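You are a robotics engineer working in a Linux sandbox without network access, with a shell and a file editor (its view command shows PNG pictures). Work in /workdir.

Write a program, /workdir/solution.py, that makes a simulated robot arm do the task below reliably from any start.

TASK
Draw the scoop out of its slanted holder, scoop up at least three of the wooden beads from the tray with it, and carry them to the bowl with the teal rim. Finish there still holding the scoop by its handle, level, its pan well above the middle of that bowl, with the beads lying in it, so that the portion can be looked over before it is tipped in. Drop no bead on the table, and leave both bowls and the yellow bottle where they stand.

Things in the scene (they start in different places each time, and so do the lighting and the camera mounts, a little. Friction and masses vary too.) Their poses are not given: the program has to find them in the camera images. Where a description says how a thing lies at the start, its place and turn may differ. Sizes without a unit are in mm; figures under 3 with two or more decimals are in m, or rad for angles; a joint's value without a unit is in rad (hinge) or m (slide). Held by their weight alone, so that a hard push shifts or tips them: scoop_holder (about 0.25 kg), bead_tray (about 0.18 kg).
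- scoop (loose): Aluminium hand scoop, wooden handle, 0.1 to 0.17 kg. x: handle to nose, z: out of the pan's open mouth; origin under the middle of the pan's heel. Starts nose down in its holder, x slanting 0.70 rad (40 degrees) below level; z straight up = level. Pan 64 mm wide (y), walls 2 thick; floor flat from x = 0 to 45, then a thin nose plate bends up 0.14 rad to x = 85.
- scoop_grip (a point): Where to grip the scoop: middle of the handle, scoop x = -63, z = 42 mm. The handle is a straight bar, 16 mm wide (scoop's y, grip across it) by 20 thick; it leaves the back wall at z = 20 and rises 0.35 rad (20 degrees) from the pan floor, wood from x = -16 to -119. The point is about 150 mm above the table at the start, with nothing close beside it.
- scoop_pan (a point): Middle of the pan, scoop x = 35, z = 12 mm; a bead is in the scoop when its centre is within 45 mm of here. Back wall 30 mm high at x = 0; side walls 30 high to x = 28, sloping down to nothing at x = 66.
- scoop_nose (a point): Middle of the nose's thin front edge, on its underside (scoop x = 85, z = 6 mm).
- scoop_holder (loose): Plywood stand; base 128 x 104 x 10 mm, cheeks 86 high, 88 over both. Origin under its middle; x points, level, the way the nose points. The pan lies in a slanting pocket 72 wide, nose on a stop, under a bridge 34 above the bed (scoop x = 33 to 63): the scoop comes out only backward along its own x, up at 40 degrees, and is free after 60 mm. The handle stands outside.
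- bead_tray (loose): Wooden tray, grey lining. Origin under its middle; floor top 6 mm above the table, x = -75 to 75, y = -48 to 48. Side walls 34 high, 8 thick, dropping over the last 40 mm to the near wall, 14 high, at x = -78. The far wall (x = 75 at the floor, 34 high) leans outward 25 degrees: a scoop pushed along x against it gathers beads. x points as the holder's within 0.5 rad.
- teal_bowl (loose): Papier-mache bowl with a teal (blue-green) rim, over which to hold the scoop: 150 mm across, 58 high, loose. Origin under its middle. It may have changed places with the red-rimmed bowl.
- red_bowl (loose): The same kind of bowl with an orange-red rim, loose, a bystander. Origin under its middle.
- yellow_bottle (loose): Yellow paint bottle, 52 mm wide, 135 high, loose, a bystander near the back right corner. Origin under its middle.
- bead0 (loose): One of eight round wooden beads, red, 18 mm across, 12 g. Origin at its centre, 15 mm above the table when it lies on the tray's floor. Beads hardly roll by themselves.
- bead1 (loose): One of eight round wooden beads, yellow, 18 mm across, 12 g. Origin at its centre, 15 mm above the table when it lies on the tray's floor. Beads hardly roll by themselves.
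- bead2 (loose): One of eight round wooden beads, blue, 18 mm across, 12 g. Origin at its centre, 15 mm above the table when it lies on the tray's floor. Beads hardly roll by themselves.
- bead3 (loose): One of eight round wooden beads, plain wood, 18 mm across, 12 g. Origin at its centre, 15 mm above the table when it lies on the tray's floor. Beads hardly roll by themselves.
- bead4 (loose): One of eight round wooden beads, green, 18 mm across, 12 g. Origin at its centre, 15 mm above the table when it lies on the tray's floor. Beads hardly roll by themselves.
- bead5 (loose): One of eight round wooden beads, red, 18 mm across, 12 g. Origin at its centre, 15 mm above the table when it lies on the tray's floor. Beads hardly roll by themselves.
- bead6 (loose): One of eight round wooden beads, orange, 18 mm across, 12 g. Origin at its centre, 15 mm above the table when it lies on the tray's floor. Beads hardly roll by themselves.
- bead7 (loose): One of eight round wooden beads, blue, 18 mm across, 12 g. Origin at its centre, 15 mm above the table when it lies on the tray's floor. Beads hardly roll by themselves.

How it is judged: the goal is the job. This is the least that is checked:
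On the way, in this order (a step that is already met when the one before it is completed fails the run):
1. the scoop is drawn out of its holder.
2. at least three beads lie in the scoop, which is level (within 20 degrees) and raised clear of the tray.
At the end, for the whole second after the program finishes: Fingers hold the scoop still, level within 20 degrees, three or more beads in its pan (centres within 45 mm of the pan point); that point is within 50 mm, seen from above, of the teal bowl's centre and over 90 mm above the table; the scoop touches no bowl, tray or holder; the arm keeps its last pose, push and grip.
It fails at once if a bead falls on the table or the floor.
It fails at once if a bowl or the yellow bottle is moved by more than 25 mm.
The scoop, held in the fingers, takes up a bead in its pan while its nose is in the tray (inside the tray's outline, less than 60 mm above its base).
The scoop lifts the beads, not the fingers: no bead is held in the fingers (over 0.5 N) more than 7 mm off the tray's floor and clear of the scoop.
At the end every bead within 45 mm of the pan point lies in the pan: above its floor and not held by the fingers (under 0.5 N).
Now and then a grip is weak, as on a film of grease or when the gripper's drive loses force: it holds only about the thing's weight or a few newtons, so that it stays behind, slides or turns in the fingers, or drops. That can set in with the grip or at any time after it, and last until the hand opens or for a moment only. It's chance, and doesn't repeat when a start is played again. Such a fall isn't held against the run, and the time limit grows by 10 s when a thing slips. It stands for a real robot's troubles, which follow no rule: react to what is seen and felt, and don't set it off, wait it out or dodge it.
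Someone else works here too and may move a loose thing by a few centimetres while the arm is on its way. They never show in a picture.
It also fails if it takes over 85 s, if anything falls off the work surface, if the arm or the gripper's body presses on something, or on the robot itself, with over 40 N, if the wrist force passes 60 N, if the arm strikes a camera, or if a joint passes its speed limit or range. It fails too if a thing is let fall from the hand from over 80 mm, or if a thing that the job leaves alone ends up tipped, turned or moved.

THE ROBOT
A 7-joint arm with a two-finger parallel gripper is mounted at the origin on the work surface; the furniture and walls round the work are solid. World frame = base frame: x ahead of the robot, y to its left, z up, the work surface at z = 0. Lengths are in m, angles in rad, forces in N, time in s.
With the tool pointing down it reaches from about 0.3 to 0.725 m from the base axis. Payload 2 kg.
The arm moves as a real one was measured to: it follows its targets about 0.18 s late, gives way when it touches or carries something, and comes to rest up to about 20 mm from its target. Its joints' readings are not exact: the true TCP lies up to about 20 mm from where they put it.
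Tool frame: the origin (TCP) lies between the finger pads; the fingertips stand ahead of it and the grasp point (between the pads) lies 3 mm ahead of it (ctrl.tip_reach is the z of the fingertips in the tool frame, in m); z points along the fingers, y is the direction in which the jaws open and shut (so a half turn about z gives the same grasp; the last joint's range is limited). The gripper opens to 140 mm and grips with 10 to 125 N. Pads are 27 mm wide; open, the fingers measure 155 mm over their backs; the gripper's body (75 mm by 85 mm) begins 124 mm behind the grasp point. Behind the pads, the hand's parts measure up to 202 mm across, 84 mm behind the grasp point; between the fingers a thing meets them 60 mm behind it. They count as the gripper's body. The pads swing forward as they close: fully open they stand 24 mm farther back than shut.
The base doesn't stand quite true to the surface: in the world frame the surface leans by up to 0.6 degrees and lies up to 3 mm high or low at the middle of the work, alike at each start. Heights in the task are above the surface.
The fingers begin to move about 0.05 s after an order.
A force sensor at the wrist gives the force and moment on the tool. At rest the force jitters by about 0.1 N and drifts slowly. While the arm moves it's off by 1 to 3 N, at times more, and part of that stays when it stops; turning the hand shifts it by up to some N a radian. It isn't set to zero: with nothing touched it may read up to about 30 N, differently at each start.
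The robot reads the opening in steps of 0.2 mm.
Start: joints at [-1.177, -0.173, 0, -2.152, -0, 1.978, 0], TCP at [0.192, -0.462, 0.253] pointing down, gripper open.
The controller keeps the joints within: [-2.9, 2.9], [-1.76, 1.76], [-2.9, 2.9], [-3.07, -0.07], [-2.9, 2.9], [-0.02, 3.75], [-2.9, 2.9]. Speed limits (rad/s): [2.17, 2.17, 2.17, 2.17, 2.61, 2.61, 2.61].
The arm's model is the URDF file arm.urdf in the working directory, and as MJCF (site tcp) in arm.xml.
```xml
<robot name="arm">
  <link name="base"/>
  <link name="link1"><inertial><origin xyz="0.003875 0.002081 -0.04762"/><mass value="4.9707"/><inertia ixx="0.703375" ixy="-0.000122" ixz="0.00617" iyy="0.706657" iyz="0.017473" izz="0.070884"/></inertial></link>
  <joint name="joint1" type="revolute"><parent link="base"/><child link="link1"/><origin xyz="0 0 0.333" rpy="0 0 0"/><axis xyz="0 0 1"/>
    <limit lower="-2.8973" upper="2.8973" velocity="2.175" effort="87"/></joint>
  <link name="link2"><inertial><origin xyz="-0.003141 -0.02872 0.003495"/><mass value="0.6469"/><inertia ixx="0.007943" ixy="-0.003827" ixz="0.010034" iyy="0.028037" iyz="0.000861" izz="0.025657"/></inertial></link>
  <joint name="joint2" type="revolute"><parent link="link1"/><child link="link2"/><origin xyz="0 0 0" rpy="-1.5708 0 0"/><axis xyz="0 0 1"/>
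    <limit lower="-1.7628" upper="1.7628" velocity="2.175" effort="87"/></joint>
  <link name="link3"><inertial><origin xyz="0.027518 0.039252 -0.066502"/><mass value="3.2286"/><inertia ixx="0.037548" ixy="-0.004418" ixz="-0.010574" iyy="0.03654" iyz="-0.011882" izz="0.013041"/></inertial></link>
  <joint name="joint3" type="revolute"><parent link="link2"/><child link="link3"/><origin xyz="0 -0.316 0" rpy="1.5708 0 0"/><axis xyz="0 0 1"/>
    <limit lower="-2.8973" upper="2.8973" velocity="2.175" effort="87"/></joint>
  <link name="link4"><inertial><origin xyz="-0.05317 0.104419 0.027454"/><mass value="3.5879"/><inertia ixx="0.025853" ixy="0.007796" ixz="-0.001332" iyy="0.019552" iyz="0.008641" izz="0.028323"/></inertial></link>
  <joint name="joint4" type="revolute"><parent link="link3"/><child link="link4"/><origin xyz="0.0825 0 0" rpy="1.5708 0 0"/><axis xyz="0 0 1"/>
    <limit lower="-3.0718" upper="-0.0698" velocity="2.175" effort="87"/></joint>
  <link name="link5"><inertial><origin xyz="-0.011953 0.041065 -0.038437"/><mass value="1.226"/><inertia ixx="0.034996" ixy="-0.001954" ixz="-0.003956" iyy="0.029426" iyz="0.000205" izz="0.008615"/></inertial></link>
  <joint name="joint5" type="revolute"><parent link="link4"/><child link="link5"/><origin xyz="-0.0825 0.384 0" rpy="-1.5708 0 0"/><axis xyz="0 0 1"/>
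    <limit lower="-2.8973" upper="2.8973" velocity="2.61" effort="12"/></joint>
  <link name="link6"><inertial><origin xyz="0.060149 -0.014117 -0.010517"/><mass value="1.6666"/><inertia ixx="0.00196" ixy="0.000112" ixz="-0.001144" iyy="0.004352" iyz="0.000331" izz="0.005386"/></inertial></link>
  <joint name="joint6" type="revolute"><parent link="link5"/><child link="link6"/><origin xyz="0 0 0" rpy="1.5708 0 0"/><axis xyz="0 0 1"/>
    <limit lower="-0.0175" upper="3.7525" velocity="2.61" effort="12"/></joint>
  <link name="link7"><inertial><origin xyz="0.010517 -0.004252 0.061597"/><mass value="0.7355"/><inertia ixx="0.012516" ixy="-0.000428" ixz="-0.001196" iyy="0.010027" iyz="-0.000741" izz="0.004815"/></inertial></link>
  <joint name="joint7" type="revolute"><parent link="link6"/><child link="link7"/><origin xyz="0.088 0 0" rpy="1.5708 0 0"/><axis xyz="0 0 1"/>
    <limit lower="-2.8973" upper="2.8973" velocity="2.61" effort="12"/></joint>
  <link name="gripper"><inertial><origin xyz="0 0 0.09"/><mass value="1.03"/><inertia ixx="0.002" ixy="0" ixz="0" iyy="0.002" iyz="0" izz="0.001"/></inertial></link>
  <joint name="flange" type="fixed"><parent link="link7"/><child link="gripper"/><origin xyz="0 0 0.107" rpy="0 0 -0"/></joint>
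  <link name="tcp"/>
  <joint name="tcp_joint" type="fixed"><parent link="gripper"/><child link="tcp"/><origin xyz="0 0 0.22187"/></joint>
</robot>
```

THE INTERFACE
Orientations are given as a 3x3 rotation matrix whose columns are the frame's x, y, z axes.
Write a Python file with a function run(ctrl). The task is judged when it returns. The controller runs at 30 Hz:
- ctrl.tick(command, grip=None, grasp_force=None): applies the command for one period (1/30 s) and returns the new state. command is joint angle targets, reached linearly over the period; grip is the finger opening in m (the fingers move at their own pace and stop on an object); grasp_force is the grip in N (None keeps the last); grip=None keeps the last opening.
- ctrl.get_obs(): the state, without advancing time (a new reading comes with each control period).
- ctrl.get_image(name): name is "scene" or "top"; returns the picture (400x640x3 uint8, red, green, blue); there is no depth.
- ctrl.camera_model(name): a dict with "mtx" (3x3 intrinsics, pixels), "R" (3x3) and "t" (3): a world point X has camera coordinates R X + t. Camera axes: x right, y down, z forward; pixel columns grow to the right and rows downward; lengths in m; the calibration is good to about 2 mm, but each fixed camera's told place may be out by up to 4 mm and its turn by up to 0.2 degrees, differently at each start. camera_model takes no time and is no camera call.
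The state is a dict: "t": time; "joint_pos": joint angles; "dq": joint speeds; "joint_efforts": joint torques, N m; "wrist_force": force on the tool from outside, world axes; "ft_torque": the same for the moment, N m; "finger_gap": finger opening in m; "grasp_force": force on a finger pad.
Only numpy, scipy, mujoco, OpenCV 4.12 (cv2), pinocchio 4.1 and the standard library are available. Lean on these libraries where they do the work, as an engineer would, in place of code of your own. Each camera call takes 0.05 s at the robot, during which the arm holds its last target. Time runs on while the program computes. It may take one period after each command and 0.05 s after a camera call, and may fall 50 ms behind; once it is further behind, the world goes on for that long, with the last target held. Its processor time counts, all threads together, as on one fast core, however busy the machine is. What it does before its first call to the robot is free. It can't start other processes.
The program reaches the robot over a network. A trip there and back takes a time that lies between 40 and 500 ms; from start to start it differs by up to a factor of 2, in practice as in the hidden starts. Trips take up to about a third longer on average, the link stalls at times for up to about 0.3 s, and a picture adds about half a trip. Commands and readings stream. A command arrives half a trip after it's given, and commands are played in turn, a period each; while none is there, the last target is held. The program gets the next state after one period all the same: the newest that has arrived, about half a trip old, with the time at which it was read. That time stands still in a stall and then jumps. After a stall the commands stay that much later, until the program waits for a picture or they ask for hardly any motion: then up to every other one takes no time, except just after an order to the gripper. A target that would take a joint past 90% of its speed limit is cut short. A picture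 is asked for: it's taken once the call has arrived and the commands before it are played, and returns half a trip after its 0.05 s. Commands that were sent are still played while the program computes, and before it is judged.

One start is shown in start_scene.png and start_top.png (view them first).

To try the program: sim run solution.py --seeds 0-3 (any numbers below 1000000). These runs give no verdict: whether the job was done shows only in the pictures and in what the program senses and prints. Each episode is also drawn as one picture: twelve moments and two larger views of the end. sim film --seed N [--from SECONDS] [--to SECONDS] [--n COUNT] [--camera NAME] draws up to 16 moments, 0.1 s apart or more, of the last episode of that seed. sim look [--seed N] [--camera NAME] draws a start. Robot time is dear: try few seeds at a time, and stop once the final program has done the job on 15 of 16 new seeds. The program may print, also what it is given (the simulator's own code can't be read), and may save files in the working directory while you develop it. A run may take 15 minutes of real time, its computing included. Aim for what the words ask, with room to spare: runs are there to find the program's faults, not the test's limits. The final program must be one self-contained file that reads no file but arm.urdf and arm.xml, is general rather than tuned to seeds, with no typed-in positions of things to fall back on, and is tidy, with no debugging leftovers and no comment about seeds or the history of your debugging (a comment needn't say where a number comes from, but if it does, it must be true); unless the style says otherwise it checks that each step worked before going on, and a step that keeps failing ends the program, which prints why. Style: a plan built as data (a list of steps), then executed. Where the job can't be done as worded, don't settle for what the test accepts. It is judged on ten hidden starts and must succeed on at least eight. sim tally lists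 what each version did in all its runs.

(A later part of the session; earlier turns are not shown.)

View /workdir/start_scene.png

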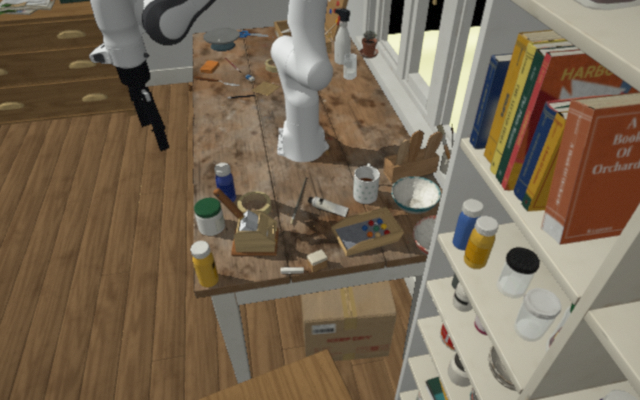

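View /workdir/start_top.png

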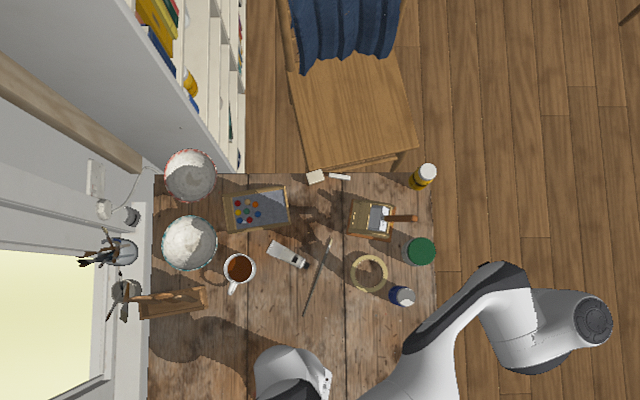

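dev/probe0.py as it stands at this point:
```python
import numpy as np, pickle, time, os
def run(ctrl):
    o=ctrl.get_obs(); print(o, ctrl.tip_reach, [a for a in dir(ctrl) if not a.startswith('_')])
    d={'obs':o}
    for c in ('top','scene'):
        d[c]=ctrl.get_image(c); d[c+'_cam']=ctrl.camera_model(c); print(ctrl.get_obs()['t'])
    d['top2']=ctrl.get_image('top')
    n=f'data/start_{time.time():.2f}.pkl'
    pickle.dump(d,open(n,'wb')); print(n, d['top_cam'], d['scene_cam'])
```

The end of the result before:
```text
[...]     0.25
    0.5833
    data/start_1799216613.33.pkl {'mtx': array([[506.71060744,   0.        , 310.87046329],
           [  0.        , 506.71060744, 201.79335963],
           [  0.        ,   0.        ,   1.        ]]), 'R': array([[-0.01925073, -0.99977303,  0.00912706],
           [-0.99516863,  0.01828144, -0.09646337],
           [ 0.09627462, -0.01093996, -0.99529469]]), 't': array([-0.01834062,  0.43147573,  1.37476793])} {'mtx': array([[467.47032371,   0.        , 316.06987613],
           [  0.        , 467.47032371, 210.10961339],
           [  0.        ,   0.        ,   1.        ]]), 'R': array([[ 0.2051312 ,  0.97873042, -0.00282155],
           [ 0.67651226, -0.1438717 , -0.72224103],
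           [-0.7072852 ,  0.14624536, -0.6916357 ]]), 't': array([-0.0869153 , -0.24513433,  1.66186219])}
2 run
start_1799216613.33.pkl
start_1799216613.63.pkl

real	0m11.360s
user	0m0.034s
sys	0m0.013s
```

```bash
cd /workdir; cat > dev/probe0.py <<'E'
import numpy as np, pickle, time, os
def run(ctrl):
    d={}
    for c in ('top','scene'):
        d[c]=ctrl.get_image(c); d[c+'_cam']=ctrl.camera_model(c)
    n=f'data/start_{time.time():.2f}.pkl'
    pickle.dump(d,open(n,'wb')); print(n, round(ctrl.get_obs()['t'],2))
E
mv data/start_1799216613.63.pkl data/s0.pkl; mv data/start_1799216613.33.pkl data/s1.pkl
sim run dev/probe0.py --seeds 2-23 > /tmp/o.txt; python - <<'E'
import re,os
t=open('/tmp/o.txt').read()
for s,f,tt in re.findall(r'seed (\d+):.*?(data/start\S+) (\S+)',t,re.S):
    os.rename(f,f'data/s{s}.pkl'); print(s,tt,end='; ')
E
python - <<'E'
import pickle,numpy as np,cv2
ims=[]
for s in range(24):
    d=pickle.load(open(f'/workdir/data/s{s}.pkl','rb'))
    if s<4:
      for c in('top','scene'):
        m=d[c+'_cam']; print(c,-m['R'].T@m['t'])
    ims.append(cv2.resize(d['top'][135:300,140:460,::-1],None,fx=1.6,fy=1.6,interpolation=cv2.INTER_CUBIC))
cv2.imwrite('/tmp/a.png',np.vstack([np.hstack(ims[i*4:i*4+4]) for i in range(6)]))
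E
```

View /tmp/a.png

```text
2 0.67; 3 0.72; 4 0.92; 5 0.85; 6 0.62; 7 0.54; 8 0.76; 9 0.65; 10 0.9; 11 0.87; 12 0.76; 13 0.53; 14 0.52; 15 0.63; 16 0.64; 17 0.52; 18 0.79; 19 0.77; 20 0.59; 21 0.93; 22 0.6; 23 0.78; top [2.94450314e-01 2.69825504e-04 1.41296243e+00]
scene [ 1.343743   -0.2110553   0.96767372]
top [ 0.29668278 -0.01118456  1.41008822]
scene [ 1.35907595 -0.19324087  0.97211191]
top [ 0.2813616  -0.01767107  1.43683507]
scene [ 1.33978249 -0.21293436  0.97827857]
top [ 0.29681638 -0.01823609  1.43208277]
scene [ 1.34870916 -0.20169745  0.98230997]
```

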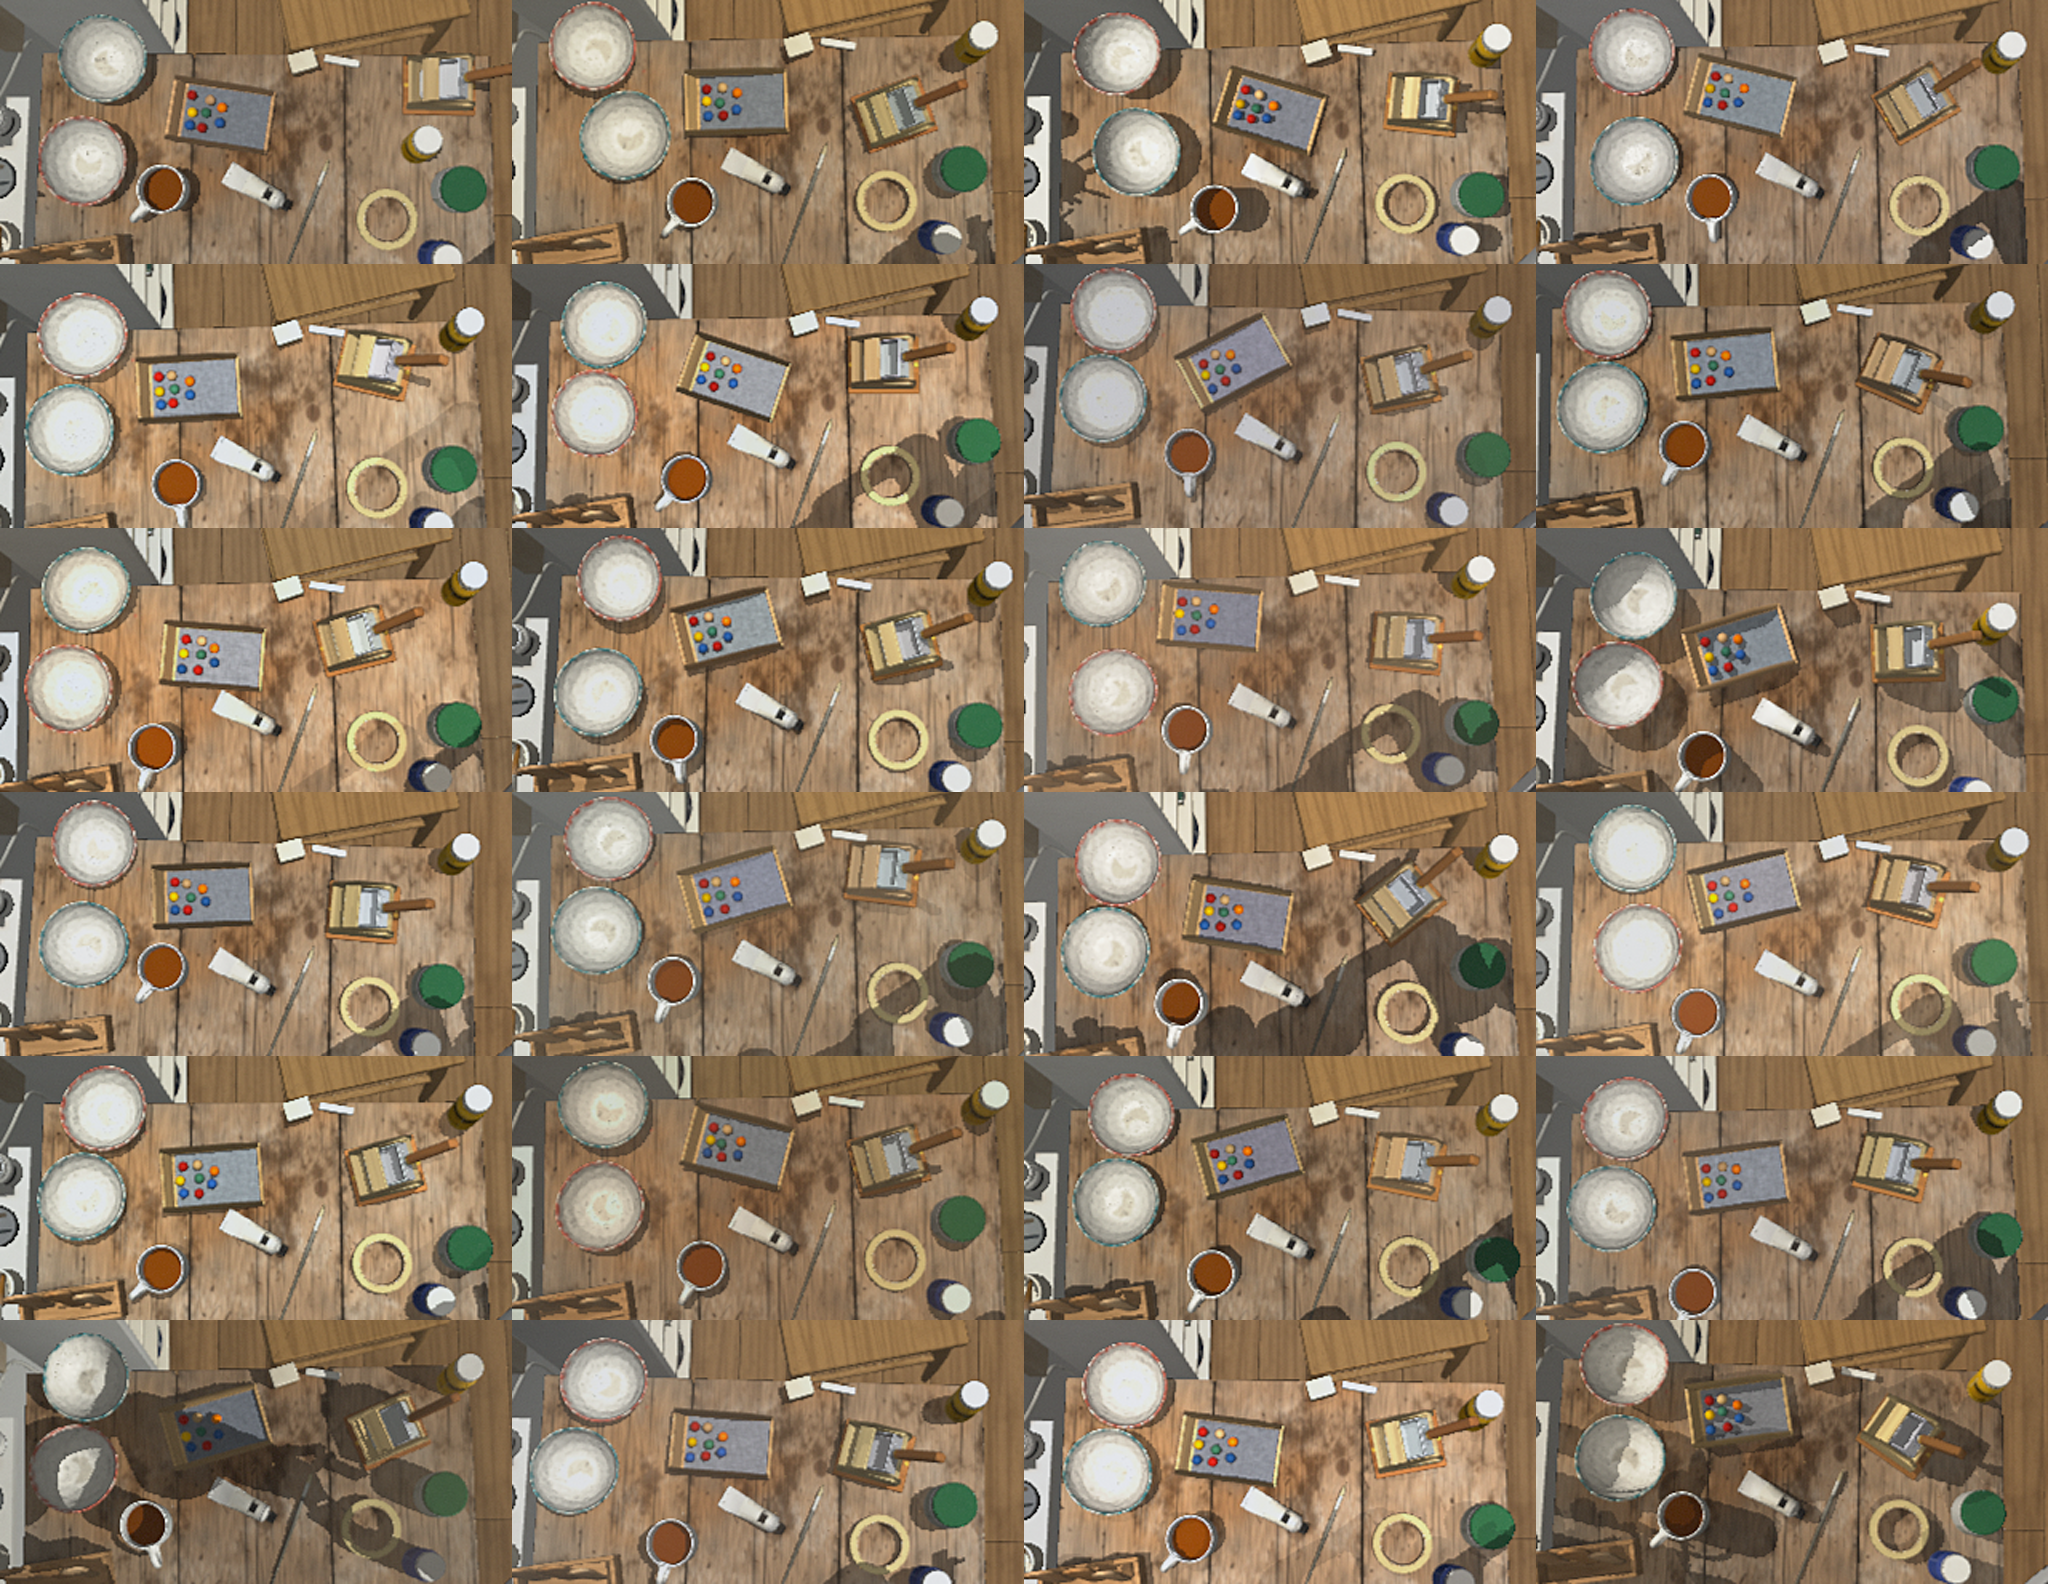

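```bash
cd /workdir; cat > dev/common.py <<'E'
import pickle,numpy as np,cv2
def load(s): return pickle.load(open(f'/workdir/data/s{s}.pkl','rb'))
def proj(m,X):
    c=np.asarray(X)@m['R'].T+m['t']; u=c@m['mtx'].T; return u[...,:2]/u[...,2:]
def crop(im,m,X,half=45,k=6):
    u=proj(m,X); x0,y0=int(u[0])-half,int(u[1])-half
    p=cv2.copyMakeBorder(im,100,100,100,100,0)
    c=cv2.resize(p[y0+100:y0+100+2*half,x0+100:x0+100+2*half,::-1],None,fx=k,fy=k,interpolation=cv2.INTER_CUBIC)
    return np.ascontiguousarray(c),(lambda uv:(np.asarray(uv)-[x0,y0]+.5)*k-.5)
def grid(ims,n):
    ims=list(ims)
    while len(ims)%n: ims.append(ims[0]*0)
    return np.vstack([np.hstack(ims[i:i+n]) for i in range(0,len(ims),n)])
E
cd dev; python - <<'E'
from common import *
ims=[]
for X in ([.53,-.2,.08],):
  for c in('top','scene'):
    for s in (2,7,14,20):
        d=load(s); ims.append(crop(d[c],d[c+'_cam'],X,42,6)[0])
for X in ([.53,.11,.02],):
    for s in (2,7,14,20):
        d=load(s); ims.append(crop(d['scene'],d['scene_cam'],X,42,6)[0])
cv2.imwrite('/tmp/a.png',grid(ims,4))
d=load(0); print(np.std(d['top'].astype(float)-d['top2']))
E
```

View /tmp/a.png

```text
2.054961421655384
```

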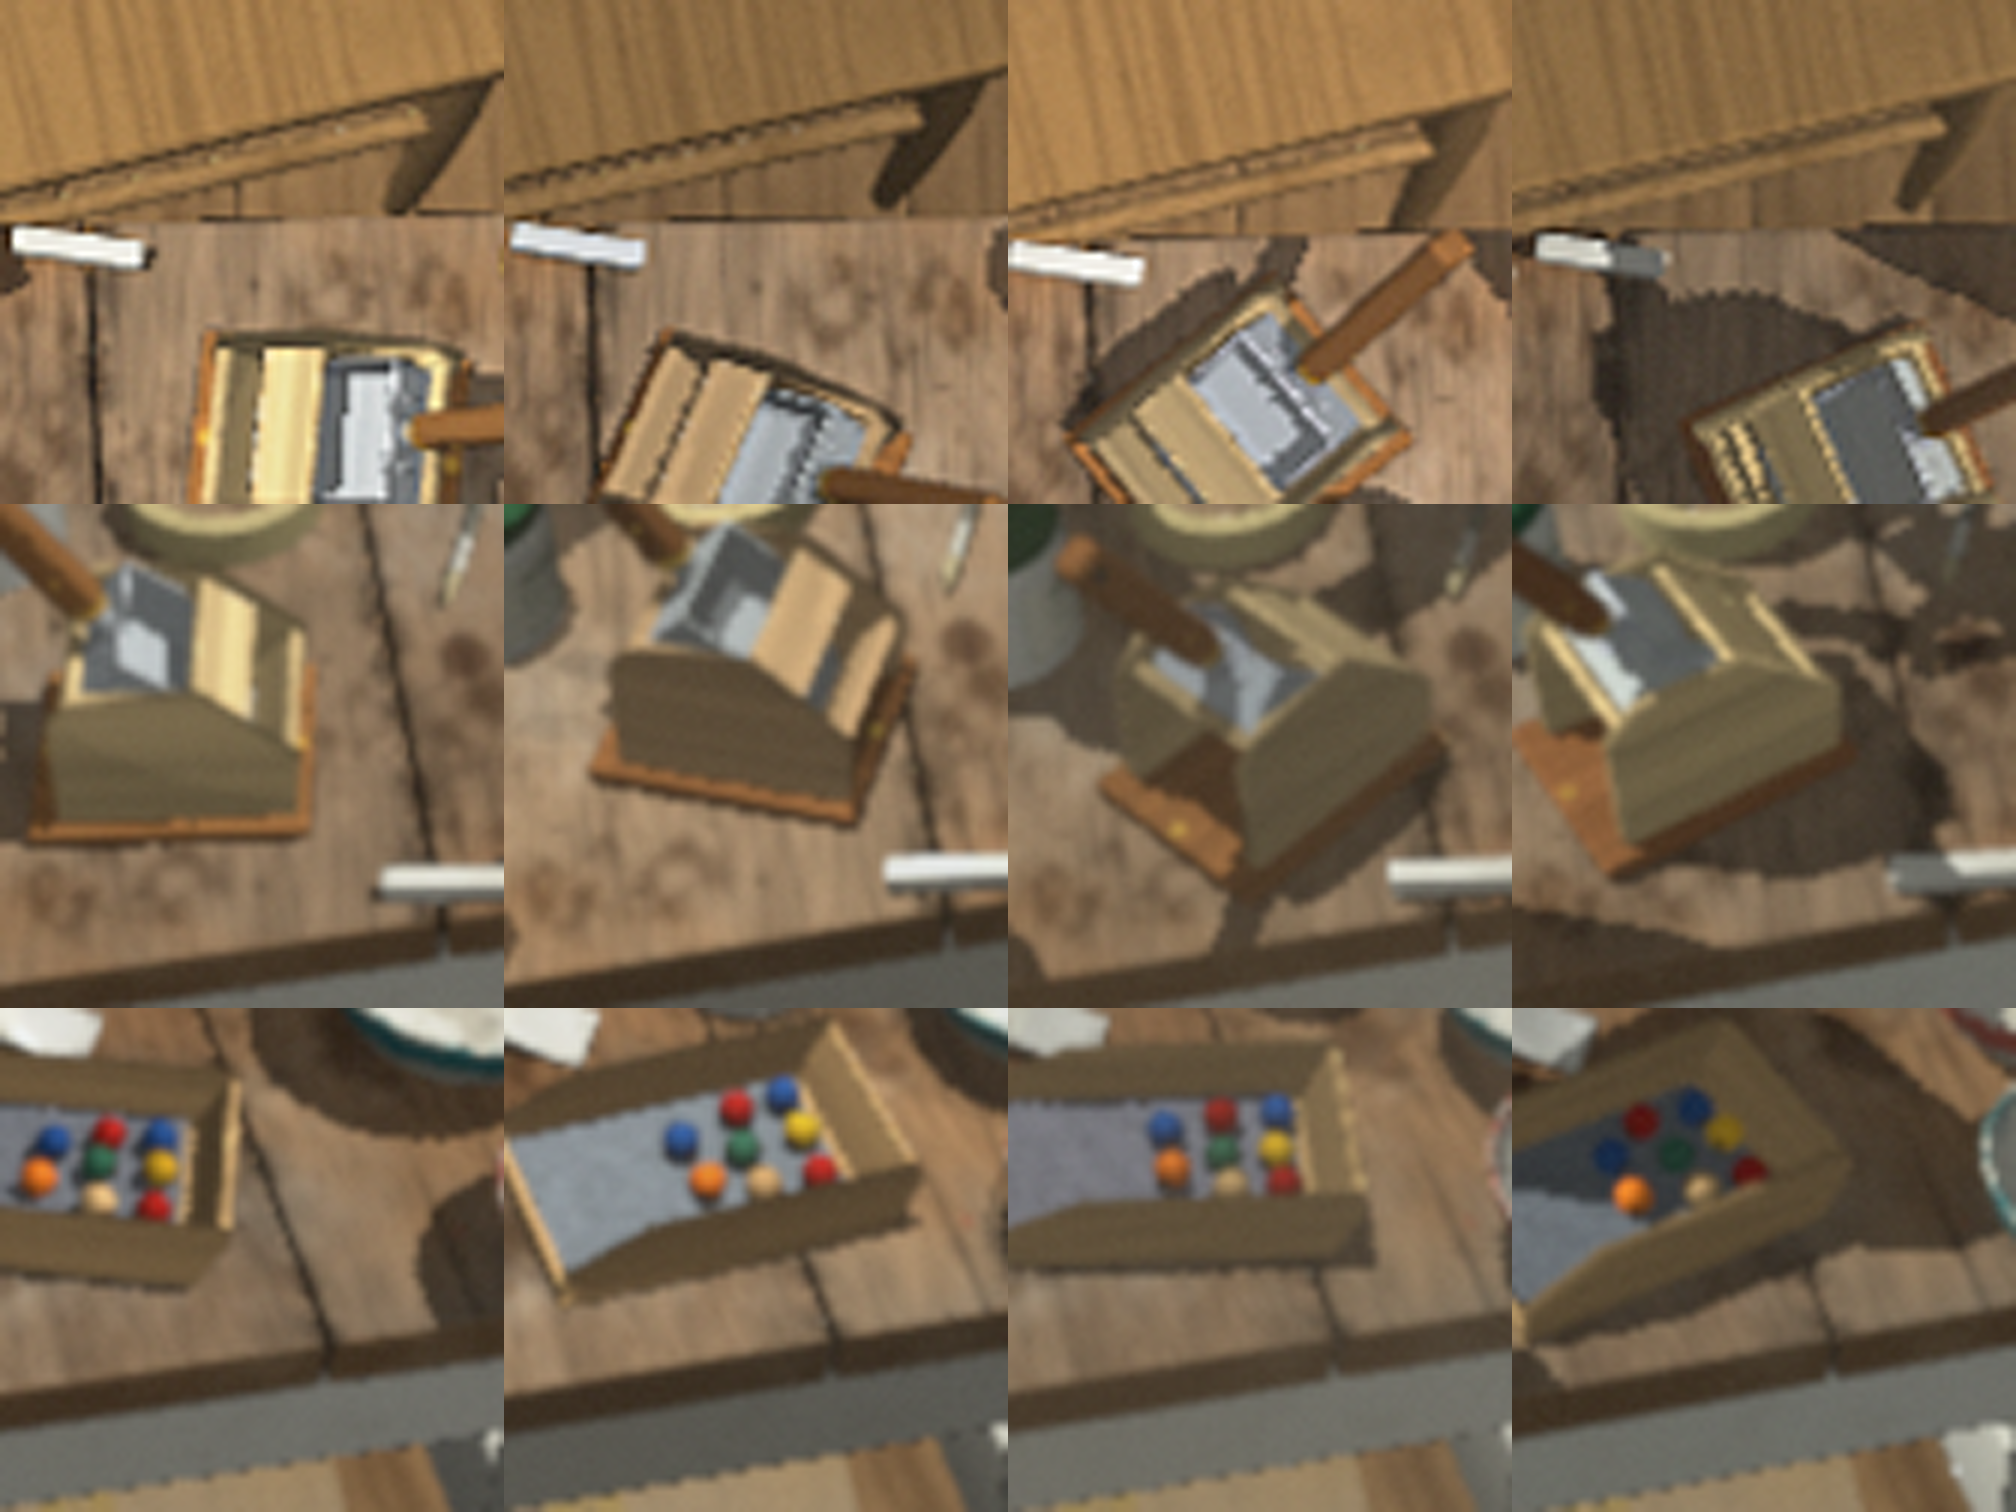

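```bash
cd /workdir/dev; python - <<'E'
from common import *
ims=[]
for s in (2,6,17,20):
  d=load(s)
  for c,sl in(('top',np.s_[140:300,150:450]),('scene',np.s_[150:310,180:480])):
    L=np.log(d[c][sl].astype(np.float32)+8)
    a=L[...,0]-L[...,2]; b=L[...,1]-(L[...,0]+L[...,2])/2
    for f in (a*200+50,b*600+128):
        ims.append(cv2.resize(np.clip(f,0,255).astype(np.uint8),None,fx=1.7,fy=1.7,interpolation=cv2.INTER_CUBIC))
cv2.imwrite('/tmp/a.png',grid(ims,4))
d=load(2)
cv2.imwrite('/tmp/b.png',cv2.resize(np.vstack([d['top'],d['scene']])[...,::-1],None,fx=2,fy=2,interpolation=cv2.INTER_CUBIC))
E
```

View /tmp/a.png

View /tmp/b.png

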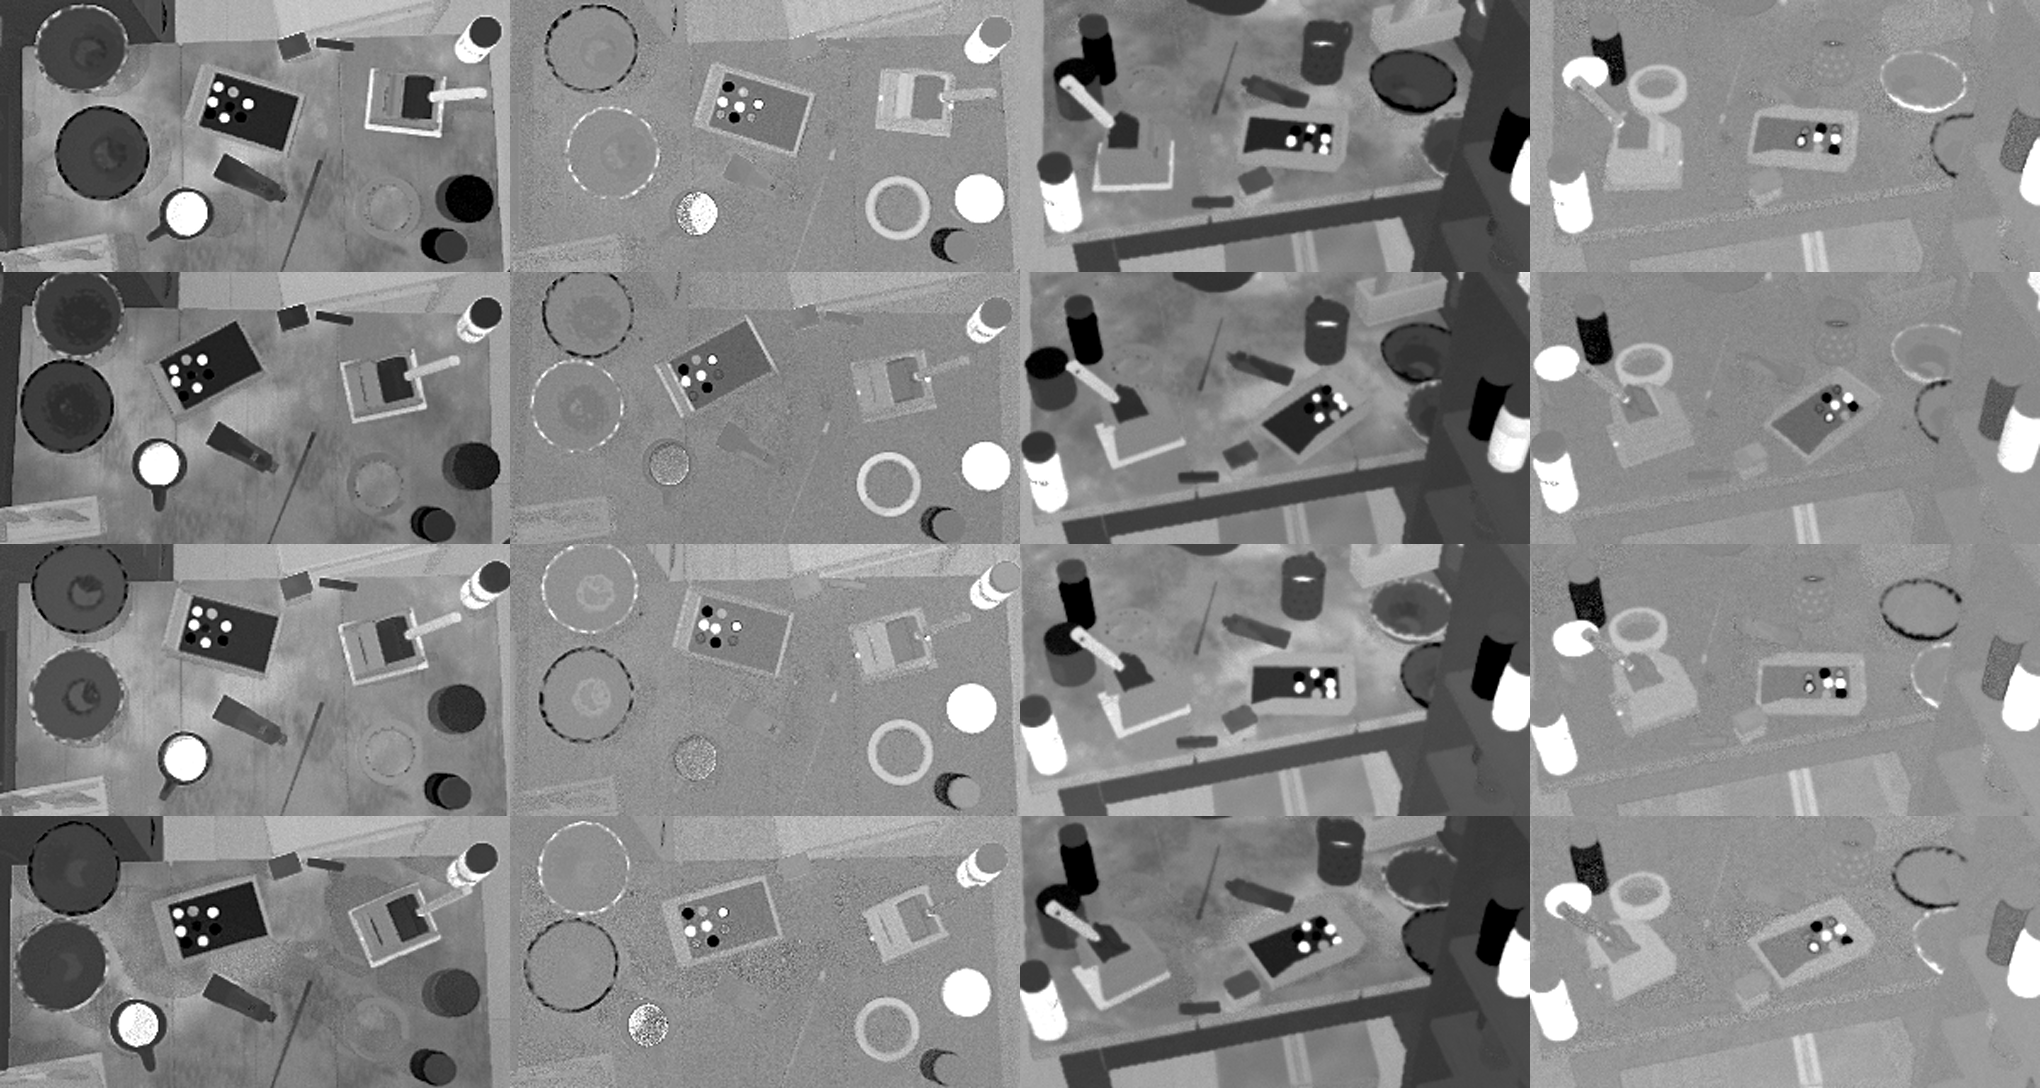

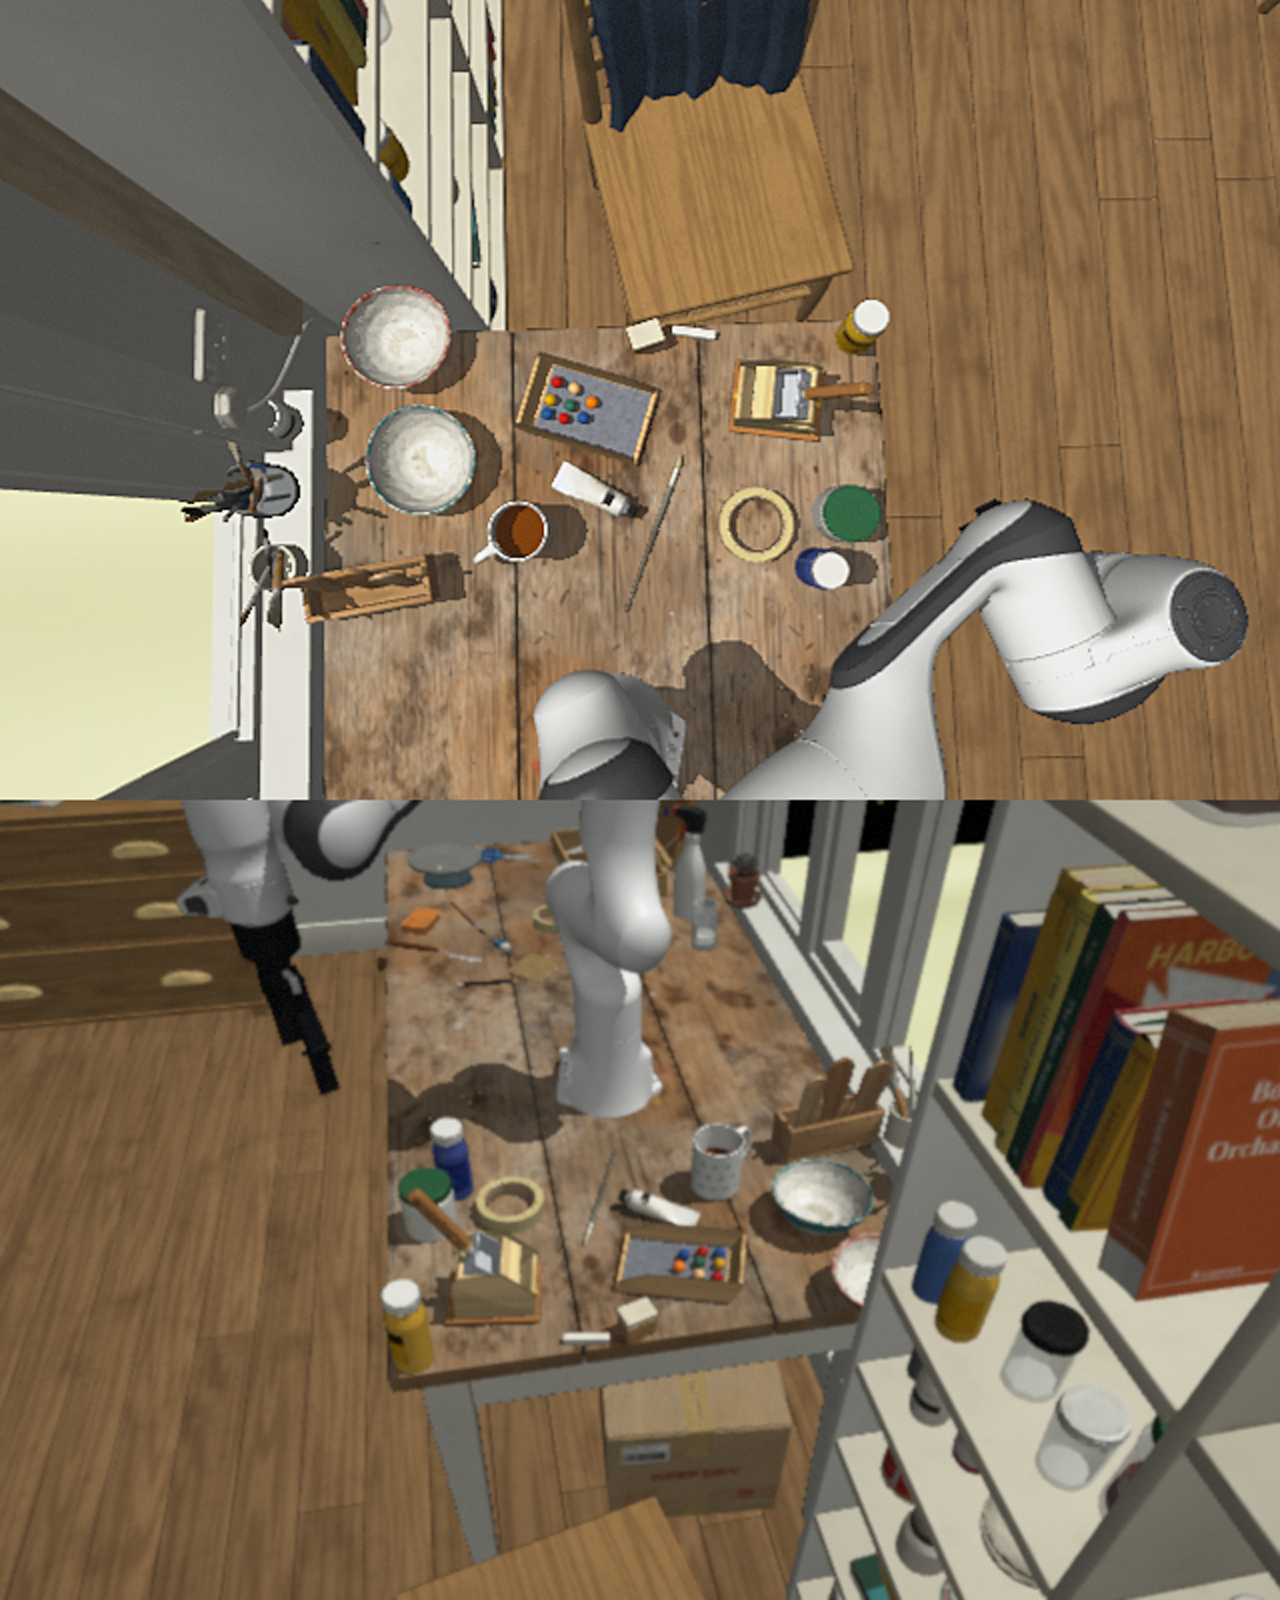

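```bash
cd /workdir/dev; python - <<'E'
from common import *
d=load(2)
def ray(m,uv):
    return -m['R'].T@m['t'], m['R'].T@np.linalg.solve(m['mtx'],[*uv,1])
def at(m,uv,z):
    o,r=ray(m,uv); return o+r*(z-o[2])/r[2]
T,S=d['top_cam'],d['scene_cam']
for z in (0,.3): pass
def tri(a,b):
    A=0;B=0
    for m,uv in((T,a),(S,b)):
        o,r=ray(m,uv); r/=np.linalg.norm(r); P=np.eye(3)-np.outer(r,r); A=A+P;B=B+P@o
    return np.linalg.solve(A,B)
def vline(m,u1,u2):
    o,r1=ray(m,u1);_,r2=ray(m,u2); n=np.cross(r1,r2); return n[:2],n@o
n1,c1=vline(T,(243,163),(119,0)); n2,c2=vline(S,(395,395),(495,0))
print('shelf edge',np.linalg.solve([n1,n2],[c1,c2]))
print('table corners',at(T,(164,168),0),at(T,(440,161),0), at(S,(196,290),0))
print('bowls',at(T,(198,168),.058),at(T,(210.5,229.5),.058))
print('handle end',tri((434,194.5),(208,197.5)),'handle root',tri((403,197),(233,221)))
print('mug',tri((259,265),(359,169)),'green',tri((425,257),(213,194)),'blue',tri((415,285),(224,165)),'yellow',tri((435,159),(201,246)))
print('tray',at(T,(294,204),.006))
E
```

```text
shelf edge [0.6324388  0.22001762]
table corners [0.55995092 0.40124263 0.        ] [ 0.5569799  -0.39386865  0.        ] [ 0.56888525 -0.37589662  0.        ]
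bowls [0.54593502 0.29035732 0.058     ] [0.3748896  0.25682454 0.058     ]
handle end [ 0.43650532 -0.31811922  0.19363172] handle root [ 0.44290241 -0.26208918  0.10590189]
mug [0.27558273 0.12404741 0.0930669 ] green [ 0.28383073 -0.31684237  0.07112133] blue [ 0.21316466 -0.27631107  0.11779851] yellow [ 0.53809787 -0.34461158  0.12878191]
tray [0.44401653 0.02942345 0.006     ]
```

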